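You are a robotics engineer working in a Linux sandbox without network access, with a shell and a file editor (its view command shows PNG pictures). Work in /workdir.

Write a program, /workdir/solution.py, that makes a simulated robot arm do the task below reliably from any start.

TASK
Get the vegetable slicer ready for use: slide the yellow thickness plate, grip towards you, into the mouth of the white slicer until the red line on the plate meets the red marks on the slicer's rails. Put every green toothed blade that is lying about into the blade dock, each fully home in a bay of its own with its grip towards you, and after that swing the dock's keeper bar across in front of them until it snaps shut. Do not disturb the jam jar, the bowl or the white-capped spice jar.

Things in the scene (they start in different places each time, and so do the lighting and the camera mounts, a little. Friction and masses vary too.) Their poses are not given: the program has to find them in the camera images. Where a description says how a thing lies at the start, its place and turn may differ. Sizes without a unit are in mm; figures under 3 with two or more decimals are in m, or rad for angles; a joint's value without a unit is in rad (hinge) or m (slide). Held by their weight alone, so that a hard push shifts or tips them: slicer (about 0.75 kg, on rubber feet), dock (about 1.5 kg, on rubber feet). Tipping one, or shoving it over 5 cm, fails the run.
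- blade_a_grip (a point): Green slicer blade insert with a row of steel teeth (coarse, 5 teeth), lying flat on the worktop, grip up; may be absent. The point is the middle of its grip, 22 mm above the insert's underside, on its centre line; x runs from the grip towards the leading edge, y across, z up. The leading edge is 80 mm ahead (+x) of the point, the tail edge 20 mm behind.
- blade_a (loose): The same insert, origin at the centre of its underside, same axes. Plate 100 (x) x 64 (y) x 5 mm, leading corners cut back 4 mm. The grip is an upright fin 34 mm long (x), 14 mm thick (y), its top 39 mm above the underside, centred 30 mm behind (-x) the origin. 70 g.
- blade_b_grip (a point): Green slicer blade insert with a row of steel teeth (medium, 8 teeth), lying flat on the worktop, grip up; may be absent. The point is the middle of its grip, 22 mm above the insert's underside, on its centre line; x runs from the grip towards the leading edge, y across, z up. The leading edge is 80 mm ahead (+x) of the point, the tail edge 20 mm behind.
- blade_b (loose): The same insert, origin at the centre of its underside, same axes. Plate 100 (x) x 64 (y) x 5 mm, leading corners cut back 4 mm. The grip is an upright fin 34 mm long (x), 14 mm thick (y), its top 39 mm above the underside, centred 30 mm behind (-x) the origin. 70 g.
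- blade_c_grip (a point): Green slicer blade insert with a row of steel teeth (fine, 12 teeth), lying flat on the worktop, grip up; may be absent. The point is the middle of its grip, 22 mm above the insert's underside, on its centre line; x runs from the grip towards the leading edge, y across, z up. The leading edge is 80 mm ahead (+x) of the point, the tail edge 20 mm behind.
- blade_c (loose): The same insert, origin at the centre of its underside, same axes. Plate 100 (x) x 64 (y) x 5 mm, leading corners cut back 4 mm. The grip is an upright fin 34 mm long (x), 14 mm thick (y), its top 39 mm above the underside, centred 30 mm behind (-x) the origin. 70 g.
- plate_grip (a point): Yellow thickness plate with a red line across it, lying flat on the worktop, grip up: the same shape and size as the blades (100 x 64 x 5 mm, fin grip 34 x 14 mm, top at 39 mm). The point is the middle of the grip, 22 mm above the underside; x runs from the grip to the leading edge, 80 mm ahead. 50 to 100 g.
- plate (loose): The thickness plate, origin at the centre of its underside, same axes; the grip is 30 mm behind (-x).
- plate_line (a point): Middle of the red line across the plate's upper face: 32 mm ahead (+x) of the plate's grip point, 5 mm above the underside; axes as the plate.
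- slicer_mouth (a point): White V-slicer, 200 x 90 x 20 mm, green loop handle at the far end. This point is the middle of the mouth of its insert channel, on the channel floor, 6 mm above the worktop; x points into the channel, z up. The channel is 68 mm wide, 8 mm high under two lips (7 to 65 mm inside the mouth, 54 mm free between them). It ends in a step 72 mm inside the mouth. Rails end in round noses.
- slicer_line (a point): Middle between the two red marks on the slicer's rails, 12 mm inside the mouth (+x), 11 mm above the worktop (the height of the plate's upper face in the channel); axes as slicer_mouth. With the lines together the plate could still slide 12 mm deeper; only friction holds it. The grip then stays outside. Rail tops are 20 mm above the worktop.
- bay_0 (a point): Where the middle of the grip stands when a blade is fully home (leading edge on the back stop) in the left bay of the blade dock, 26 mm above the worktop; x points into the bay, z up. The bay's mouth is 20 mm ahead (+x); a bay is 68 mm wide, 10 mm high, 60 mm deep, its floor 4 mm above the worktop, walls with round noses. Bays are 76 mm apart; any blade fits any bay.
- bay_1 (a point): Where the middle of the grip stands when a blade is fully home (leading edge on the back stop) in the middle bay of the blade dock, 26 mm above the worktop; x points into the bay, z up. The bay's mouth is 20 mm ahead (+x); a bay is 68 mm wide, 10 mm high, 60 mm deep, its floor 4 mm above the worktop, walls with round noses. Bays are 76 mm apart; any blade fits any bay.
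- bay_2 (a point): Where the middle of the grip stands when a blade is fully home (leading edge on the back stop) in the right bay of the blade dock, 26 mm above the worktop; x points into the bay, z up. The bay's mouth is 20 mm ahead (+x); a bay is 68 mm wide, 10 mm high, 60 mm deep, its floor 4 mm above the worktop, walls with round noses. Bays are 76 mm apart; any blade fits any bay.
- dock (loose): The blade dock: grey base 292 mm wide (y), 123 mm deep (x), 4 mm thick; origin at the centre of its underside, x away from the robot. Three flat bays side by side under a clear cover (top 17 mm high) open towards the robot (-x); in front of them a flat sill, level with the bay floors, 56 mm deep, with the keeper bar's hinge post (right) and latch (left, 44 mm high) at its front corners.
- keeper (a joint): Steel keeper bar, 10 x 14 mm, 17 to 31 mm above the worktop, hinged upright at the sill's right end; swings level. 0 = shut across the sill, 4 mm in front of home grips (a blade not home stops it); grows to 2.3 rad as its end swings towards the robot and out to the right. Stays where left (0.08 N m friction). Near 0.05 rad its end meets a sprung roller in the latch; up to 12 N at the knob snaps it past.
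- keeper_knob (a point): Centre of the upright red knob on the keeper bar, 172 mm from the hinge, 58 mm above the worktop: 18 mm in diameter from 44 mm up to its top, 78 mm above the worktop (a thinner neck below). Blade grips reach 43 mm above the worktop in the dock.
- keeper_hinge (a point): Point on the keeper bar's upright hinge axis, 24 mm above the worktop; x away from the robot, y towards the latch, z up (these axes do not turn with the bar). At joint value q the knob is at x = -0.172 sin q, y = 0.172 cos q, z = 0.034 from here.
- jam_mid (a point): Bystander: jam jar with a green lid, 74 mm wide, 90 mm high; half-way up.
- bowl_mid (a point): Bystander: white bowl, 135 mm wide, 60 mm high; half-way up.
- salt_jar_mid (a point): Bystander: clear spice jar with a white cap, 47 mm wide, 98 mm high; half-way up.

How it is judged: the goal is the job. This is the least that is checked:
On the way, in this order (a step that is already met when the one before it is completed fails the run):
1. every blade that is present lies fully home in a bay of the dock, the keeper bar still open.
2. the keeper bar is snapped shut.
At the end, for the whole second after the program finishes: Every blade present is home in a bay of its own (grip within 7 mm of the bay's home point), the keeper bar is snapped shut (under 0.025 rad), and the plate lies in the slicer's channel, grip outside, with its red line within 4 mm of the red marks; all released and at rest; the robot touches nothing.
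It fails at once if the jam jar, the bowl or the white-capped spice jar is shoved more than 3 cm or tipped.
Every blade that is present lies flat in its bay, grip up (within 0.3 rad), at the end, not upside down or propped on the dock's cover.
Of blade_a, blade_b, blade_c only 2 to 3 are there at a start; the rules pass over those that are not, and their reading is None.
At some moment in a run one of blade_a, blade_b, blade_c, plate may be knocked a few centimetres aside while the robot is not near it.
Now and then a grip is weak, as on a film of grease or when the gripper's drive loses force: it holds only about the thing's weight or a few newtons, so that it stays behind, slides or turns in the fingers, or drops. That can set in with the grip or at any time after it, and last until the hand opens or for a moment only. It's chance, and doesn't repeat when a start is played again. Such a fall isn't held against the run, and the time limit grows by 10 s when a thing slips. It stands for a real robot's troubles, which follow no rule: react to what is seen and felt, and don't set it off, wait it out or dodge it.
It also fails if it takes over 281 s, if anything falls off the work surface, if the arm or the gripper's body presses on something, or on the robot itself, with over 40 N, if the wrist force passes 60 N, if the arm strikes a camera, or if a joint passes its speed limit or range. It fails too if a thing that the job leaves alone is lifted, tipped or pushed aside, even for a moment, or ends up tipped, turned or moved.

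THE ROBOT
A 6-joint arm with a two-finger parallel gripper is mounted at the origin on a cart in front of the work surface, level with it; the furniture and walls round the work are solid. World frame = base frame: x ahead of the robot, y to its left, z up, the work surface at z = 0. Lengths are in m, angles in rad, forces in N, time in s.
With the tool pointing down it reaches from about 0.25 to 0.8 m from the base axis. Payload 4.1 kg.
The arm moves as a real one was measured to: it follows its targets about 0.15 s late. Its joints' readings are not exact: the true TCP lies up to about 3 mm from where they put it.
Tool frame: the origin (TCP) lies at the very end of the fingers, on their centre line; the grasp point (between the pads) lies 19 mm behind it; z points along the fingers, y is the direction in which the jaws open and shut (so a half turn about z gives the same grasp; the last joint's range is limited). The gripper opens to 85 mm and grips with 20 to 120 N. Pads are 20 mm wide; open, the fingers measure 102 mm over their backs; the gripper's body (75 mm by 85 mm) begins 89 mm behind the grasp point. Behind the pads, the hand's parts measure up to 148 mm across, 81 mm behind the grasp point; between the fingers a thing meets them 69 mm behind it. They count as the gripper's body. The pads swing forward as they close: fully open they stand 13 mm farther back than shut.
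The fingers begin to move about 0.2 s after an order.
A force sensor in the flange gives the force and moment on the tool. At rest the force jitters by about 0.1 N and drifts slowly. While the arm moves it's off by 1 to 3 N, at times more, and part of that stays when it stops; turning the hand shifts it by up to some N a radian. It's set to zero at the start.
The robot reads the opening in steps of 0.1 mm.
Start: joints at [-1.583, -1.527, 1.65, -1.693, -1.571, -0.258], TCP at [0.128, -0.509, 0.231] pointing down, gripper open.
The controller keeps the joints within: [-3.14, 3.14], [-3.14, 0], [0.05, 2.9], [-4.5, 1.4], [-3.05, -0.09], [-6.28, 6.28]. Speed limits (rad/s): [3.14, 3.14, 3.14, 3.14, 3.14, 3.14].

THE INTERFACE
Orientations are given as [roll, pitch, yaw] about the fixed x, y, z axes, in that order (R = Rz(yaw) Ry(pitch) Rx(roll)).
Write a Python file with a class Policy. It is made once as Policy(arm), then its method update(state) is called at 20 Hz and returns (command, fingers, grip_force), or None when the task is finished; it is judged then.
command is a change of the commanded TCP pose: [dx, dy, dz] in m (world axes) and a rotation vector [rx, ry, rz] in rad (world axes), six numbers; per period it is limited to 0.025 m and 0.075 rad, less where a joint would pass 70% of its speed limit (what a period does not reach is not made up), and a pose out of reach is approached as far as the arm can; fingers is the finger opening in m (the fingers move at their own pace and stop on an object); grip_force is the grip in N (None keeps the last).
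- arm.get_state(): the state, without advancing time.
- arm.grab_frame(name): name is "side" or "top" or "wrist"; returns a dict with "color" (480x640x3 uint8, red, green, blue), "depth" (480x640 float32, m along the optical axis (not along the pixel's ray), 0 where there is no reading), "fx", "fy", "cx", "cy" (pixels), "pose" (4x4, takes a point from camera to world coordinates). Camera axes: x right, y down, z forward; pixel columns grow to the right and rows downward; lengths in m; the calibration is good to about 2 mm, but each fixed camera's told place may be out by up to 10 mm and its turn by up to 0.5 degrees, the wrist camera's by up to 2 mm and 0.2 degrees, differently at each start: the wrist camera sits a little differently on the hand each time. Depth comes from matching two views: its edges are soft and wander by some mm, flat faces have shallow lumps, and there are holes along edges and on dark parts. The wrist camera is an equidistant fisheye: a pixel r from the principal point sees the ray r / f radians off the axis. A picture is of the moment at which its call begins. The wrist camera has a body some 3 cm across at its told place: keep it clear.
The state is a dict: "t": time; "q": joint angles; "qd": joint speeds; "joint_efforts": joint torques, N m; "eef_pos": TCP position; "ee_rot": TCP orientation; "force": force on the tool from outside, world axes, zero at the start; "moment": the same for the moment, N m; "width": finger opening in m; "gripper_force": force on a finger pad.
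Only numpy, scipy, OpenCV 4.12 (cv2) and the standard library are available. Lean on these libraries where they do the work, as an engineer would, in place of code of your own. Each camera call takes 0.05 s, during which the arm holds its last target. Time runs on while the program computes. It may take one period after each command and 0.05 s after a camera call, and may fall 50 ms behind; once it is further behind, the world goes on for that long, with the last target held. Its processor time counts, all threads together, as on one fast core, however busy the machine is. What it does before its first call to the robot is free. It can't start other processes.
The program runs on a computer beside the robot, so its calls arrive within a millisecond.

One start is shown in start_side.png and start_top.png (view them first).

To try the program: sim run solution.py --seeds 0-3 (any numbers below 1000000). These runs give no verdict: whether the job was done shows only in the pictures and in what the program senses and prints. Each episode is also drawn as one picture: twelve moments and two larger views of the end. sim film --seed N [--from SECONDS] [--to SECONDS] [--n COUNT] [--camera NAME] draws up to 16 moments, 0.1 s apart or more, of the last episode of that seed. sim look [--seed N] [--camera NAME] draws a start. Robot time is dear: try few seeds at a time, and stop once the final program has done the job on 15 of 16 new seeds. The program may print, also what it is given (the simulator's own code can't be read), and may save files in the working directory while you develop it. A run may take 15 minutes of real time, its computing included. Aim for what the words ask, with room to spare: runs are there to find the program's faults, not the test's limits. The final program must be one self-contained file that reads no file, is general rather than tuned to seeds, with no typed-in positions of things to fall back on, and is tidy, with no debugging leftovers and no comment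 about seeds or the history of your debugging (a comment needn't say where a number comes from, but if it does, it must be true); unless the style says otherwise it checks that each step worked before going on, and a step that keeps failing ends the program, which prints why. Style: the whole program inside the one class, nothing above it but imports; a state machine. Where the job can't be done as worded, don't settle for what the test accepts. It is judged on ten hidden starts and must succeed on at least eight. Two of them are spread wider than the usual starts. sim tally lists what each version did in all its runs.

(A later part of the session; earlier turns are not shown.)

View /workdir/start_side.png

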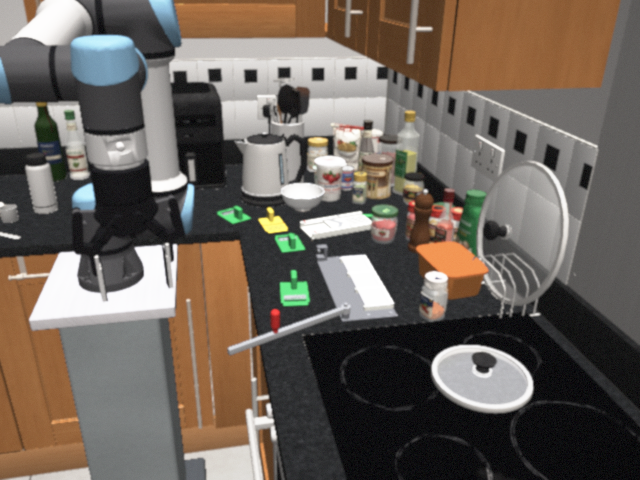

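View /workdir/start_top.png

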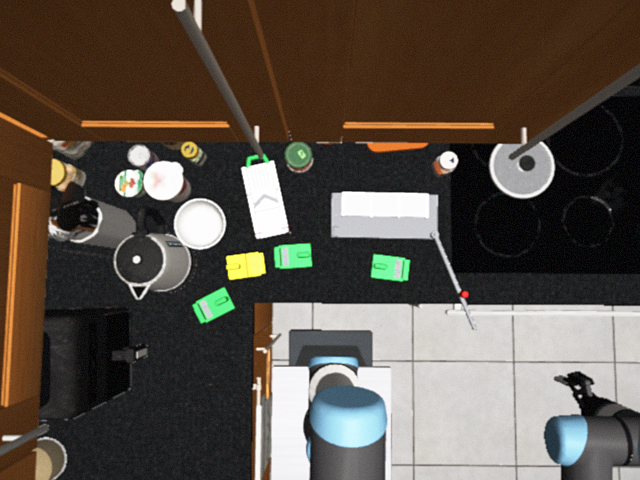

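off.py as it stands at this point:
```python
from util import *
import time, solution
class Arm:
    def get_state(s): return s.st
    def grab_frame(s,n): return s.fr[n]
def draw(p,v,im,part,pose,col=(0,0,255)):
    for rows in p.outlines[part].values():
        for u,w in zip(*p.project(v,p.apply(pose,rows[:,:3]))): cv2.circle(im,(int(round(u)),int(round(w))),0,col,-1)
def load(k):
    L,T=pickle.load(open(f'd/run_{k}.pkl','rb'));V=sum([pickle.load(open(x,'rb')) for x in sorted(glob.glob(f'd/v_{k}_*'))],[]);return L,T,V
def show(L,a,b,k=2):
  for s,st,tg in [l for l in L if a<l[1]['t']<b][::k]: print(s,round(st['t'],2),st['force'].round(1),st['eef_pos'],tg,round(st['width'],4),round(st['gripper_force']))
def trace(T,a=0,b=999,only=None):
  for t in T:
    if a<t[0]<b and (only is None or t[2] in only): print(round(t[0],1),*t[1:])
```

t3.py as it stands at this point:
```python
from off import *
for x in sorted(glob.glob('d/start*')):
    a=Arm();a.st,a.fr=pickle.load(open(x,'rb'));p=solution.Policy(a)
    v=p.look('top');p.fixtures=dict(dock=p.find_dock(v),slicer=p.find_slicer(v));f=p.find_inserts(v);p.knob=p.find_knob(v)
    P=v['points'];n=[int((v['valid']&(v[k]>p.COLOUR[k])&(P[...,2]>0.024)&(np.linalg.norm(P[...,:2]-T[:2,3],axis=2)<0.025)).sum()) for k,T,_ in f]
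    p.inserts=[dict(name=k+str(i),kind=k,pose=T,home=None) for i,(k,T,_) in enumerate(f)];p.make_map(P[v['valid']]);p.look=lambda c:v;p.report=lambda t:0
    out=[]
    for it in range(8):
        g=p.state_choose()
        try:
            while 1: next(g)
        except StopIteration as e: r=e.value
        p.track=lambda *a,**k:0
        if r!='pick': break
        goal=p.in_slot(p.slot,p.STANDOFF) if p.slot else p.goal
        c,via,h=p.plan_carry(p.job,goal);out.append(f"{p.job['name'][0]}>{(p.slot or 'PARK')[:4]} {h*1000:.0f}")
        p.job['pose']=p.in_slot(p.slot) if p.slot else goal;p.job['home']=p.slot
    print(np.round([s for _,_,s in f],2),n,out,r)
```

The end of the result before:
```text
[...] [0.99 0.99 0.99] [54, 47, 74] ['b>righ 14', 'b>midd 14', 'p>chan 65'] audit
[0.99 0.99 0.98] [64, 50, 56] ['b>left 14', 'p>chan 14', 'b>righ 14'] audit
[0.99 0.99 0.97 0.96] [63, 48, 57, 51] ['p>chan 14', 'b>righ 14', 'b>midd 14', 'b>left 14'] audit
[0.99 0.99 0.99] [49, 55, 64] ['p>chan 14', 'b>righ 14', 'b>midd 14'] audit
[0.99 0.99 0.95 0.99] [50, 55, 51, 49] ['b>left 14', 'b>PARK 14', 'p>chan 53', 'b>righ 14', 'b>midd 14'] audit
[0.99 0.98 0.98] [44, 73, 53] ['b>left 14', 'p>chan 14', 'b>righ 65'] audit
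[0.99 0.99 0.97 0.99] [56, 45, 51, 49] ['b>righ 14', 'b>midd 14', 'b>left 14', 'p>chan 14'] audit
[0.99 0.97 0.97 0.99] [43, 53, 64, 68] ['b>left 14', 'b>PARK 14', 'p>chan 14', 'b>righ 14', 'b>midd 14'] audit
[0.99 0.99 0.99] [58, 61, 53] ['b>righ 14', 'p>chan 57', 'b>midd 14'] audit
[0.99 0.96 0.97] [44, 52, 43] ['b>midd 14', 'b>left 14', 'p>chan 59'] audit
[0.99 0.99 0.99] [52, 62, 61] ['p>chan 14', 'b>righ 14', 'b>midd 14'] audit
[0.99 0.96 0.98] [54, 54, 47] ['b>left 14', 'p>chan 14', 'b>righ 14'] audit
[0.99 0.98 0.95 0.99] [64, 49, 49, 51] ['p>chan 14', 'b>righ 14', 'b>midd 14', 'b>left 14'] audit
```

```bash
cd /workdir; python3 - <<'E'
s=open('t3.py').read()
s=s.replace("for x in sorted","ims=[]\nfor x in sorted",1).replace("        p.job['pose']=p.in","""        if h>0.04:
            H=p.obstacles(p.job);im=cv2.resize(hcol(H,0,0.1,H>0),None,fx=3,fy=3,interpolation=0);im[cv2.resize(p.worktop,None,fx=3,fy=3)==0]=60
            path=p.bezier(p.vector(p.job['pose'])[[0,1,5]],via,p.vector(goal)[[0,1,5]],np.linspace(0,1,12))
            for q in p.place(path,np.array([[-.02,-.032],[.08,-.032],[.08,.032],[-.02,.032]])): cv2.polylines(im,[((q-p.MAP_CORNER)/p.CELL*3)[:,::-1].astype(np.int32)],True,(255,255,255))
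            im=im[200:600,350:990][::-1,::-1].copy();cv2.putText(im,out[-1],(10,390),0,0.7,(0,255,255));ims.append(im)
        p.job['pose']=p.in""").replace("    print(np.round","    0 and print(np.round")
s+="\nims+=[ims[0]*0]*15\ncv2.imwrite('pics/a.png',np.vstack([np.hstack(ims[3*r:3*r+3]) for r in range(5)]))\n"
open('t4.py','w').write(s)
E
python3 t4.py
```

View /workdir/pics/a.png

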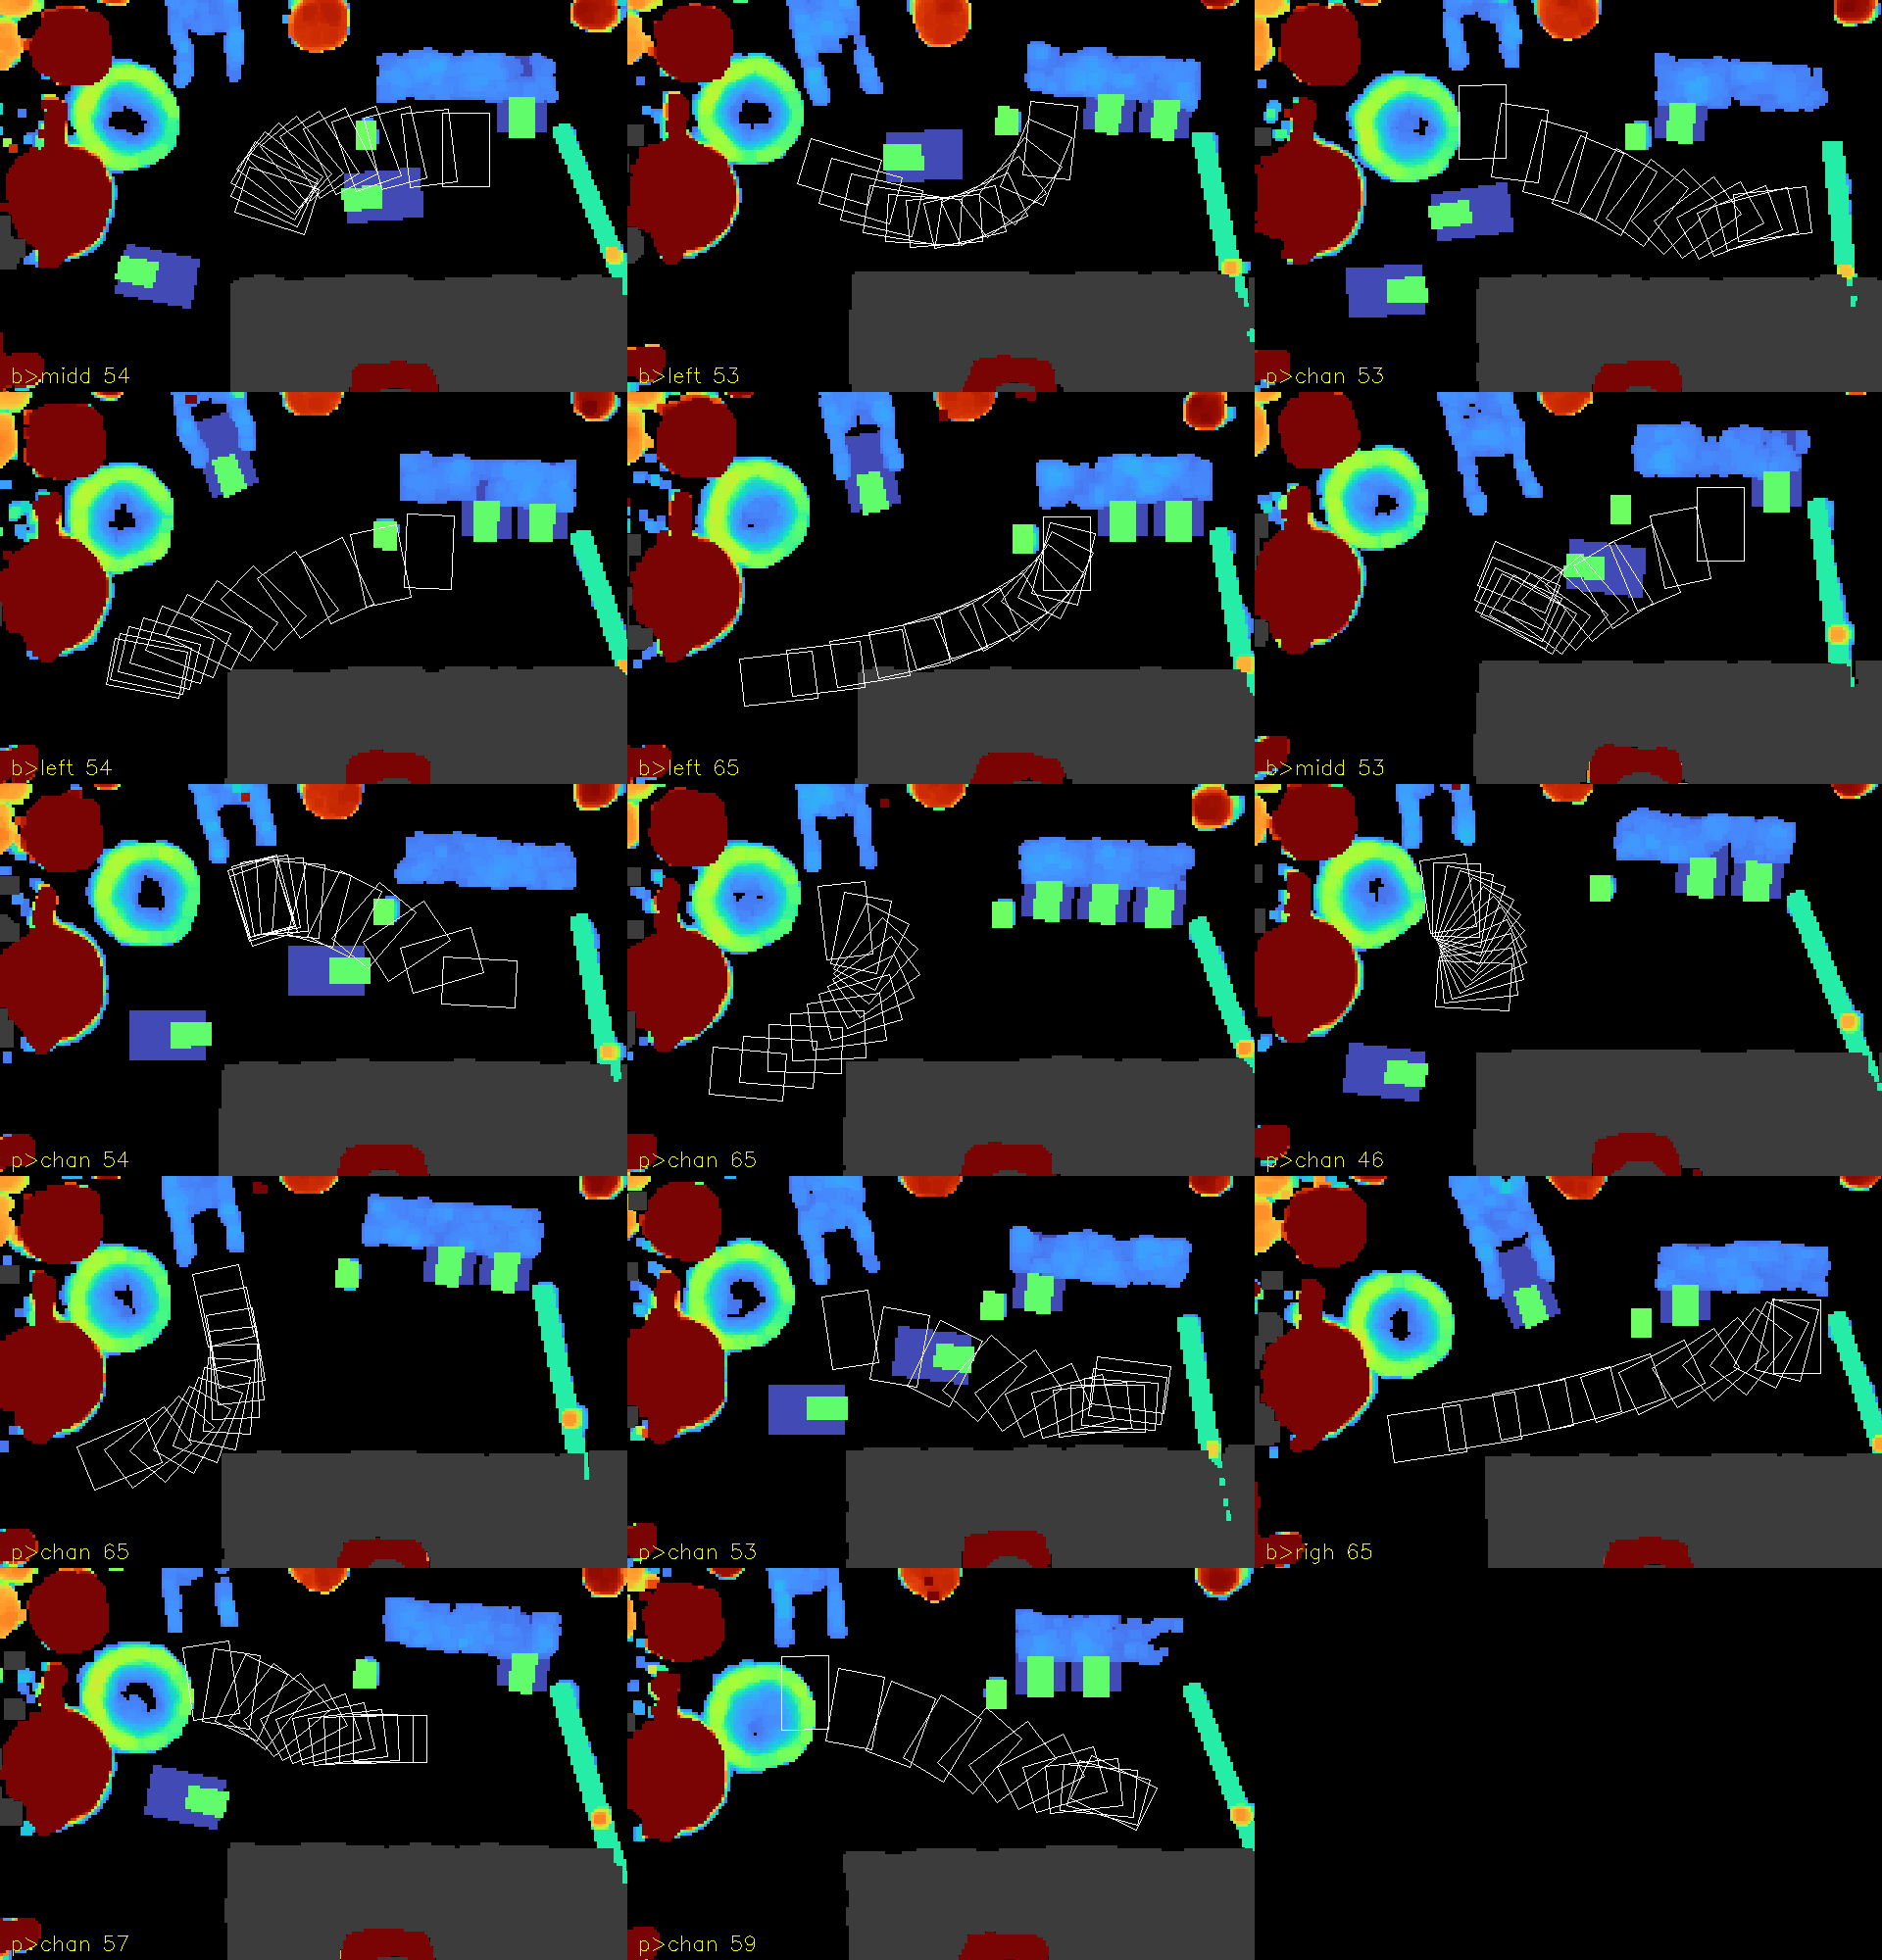

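```bash
cd /workdir; cat > t5.py <<'E'
from off import *
from scipy.optimize import least_squares, minimize
ims=[];prof=[]
for i,x in enumerate(sorted(glob.glob('d/start*'))):
    a=Arm();a.st,a.fr=pickle.load(open(x,'rb'));p=solution.Policy(a)
    v=p.look('top');s=p.find_slicer(v);P=v['points']
    def c(q):
        T=s@p.pose(q[0]/1e3,q[1]/1e3,0,q[2]/100);r=p.outlines['slicer']['white'];r=np.vstack([r,r[r[:,4]!=0]+[0.03,0,0,0,0,0]])
        return -(p.sample(v,'white',p.apply(T,r[:,:3]-0.003*r[:,3:])[None])-p.sample(v,'white',p.apply(T,r[:,:3]+0.003*r[:,3:])[None])).mean()
    q=min([minimize(c,[0,0,k],method='Powell') for k in(-8,0,8)],key=lambda r:r.fun).x;s2=s@p.pose(q[0]/1e3,q[1]/1e3,0,q[2]/100)
    m=(v['white']>150)&v['valid']&(P[...,2]>0.045)&(P[...,2]<0.066)&(np.hypot(P[...,0]-0.53,P[...,1]-0.33)<0.13)
    Q=P[m];f=least_squares(lambda c:np.hypot(*(Q[:,:2]-c[:2]).T)-c[2],[*np.median(Q[:,:2],0),0.06],loss='cauchy',f_scale=0.004).x
    b=p.apply(np.linalg.inv(s2),[f[0],f[1],0])*1000
    print(i,q.round(1),p.vector(s2)[[0,1,5]].round(3),f.round(3),b[:2].round())
    sv=p.look('side') if 0 else None
    S=cloud(a.fr['side'],0);m=(a.fr['side']['color'].min(2)>70)&(np.hypot(S[...,0]-f[0],S[...,1]-f[1])<0.085)&(S[...,2]<0.07)
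    if i in(4,13,23,24): ims.append(lortho(v,p.vector(s2)[[0,1,5]],-0.2,0.1,-0.12,0.18,0.03,0.0007,fish=0)[0]); prof.append(cv2.resize(a.fr['side']['color'][150:260,240:350,::-1],ims[-1].shape[1::-1],interpolation=2))
cv2.imwrite('pics/a.png',np.vstack([np.hstack(ims),np.hstack(prof)]))
log,fr=pickle.load(open('d/p1.pkl','rb'));f=fr['slicer'][1];P=cloud(f,1)
m=(f['color'].min(2)>80)&(P[...,2]>0.052)&(P[...,2]<0.066)&(np.hypot(P[...,0]-0.54,P[...,1]-0.36)<0.085);Q=P[m]
c=least_squares(lambda c:np.hypot(*(Q[:,:2]-c[:2]).T)-c[2],[0.54,0.36,0.06],loss='cauchy',f_scale=0.002).x;print(c)
r=np.hypot(P[...,0]-c[0],P[...,1]-c[1])
for k in np.arange(0,0.07,0.005): mm=(r>k)&(r<k+0.005)&(f['color'].min(2)>80);print(round(k,3),np.percentile(P[mm][:,2],[2,10,50,90]))
E
python3 t5.py
```

View /workdir/pics/a.png

```text
0 [ 0.8 -6.6 10.8] [0.603 0.211 0.113] [0.547 0.358 0.064] [-39. 152.]
1 [ 1.3 -0.8 -2.3] [0.511 0.201 0.192] [0.541 0.341 0.064] [ 56. 131.]
2 [ 1.6  1.3 -1.5] [0.583 0.232 0.13 ] [0.538 0.346 0.061] [-30. 119.]
3 [ 1.  -2.5  3.9] [0.56  0.22  0.254] [0.547 0.35  0.062] [ 20. 130.]
4 [ 2.5 -4.7  9.6] [0.601 0.205 0.101] [0.524 0.308 0.061] [-66. 110.]
5 [ 2.3 -0.6 -1.3] [0.608 0.214 0.307] [0.526 0.352 0.062] [-37. 156.]
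6 [ 0.1  1.  -1.4] [0.606 0.199 0.131] [0.532 0.352 0.062] [-53. 161.]
7 [ 1.1  2.6 -3.6] [0.567 0.189 0.179] [0.529 0.349 0.063] [ -8. 165.]
8 [1.1 1.5 0.1] [0.583 0.192 0.181] [0.532 0.339 0.062] [-23. 154.]
9 [ 1.6  2.1 -2.4] [0.543 0.176 0.296] [0.553 0.353 0.06 ] [ 61. 166.]
10 [ 2.4 -1.6 -1.5] [0.565 0.229 0.13 ] [0.516 0.354 0.063] [-32. 131.]
11 [ 2.6  0.7 -3.7] [0.6   0.184 0.283] [0.549 0.317 0.061] [-12. 142.]
12 [ 0.8 -1.   1. ] [0.579 0.229 0.12 ] [0.543 0.353 0.062] [-21. 127.]
13 [ 1.4  2.7 -4.4] [0.615 0.269 0.101] [0.548 0.358 0.061] [-58.  96.]
14 [ 2.3 -1.   1.2] [0.552 0.182 0.262] [0.538 0.361 0.061] [ 33. 177.]
15 [ 1.   1.9 -3.2] [0.587 0.232 0.183] [0.53  0.354 0.062] [-33. 130.]
16 [ 1.3 -4.2  3.9] [0.532 0.162 0.289] [0.531 0.344 0.062] [ 51. 174.]
17 [ 1.4 -0.6  1.3] [0.54  0.214 0.228] [0.548 0.356 0.063] [ 40. 136.]
18 [ 2.5  0.3 -1.3] [0.596 0.215 0.237] [0.529 0.353 0.062] [-33. 150.]
19 [ 3.9 -5.7  7.6] [0.559 0.221 0.221] [0.534 0.364 0.064] [  7. 145.]
20 [ 1.7  1.7 -3.3] [0.543 0.152 0.322] [0.496 0.32  0.062] [  8. 174.]
21 [ 3.2 -5.2 11.7] [0.605 0.193 0.122] [0.55  0.36  0.062] [-34. 173.]
22 [ 0.6 -0.5  3.2] [0.559 0.202 0.282] [0.537 0.35  0.063] [ 20. 149.]
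23 [ 0.8  1.2 -1. ] [0.611 0.243 0.135] [0.521 0.33  0.064] [-77.  98.]
24 [ 3.4 -9.9 12.2] [0.597 0.268 0.127] [0.495 0.336 0.064] [-93.  80.]
25 [ 2.1 -9.4 13. ] [0.54  0.205 0.135] [0.517 0.357 0.063] [ -2. 154.]
26 [ 3.  -1.5  2.7] [0.541 0.189 0.277] [0.531 0.342 0.061] [ 31. 149.]
27 [ 2.9 -9.3 14.4] [0.597 0.221 0.149] [0.548 0.345 0.062] [-30. 130.]
[0.5368 0.3518 0.0639]
0.0 [0.011  0.0114 0.0123 0.0132]
0.005 [0.011  0.0116 0.0123 0.0132]
0.01 [0.011  0.0115 0.0124 0.0133]
0.015 [0.0113 0.0119 0.0127 0.0136]
0.02 [0.0119 0.0125 0.0136 0.0147]
0.025 [0.0131 0.0138 0.0151 0.0163]
0.03 [0.0147 0.0156 0.017  0.0183]
0.035 [0.0166 0.0175 0.0191 0.0208]
0.04 [0.0191 0.0202 0.0222 0.0239]
0.045 [0.0223 0.0233 0.0254 0.0287]
0.05 [0.0264 0.0281 0.0316 0.0355]
0.055 [0.0328 0.0352 0.0405 0.0465]
0.06 [0.0426 0.0466 0.0545 0.0602]
0.065 [0.0349 0.0542 0.0588 0.0604]
0.07 [0.0195 0.0419 0.0533 0.0561]
```

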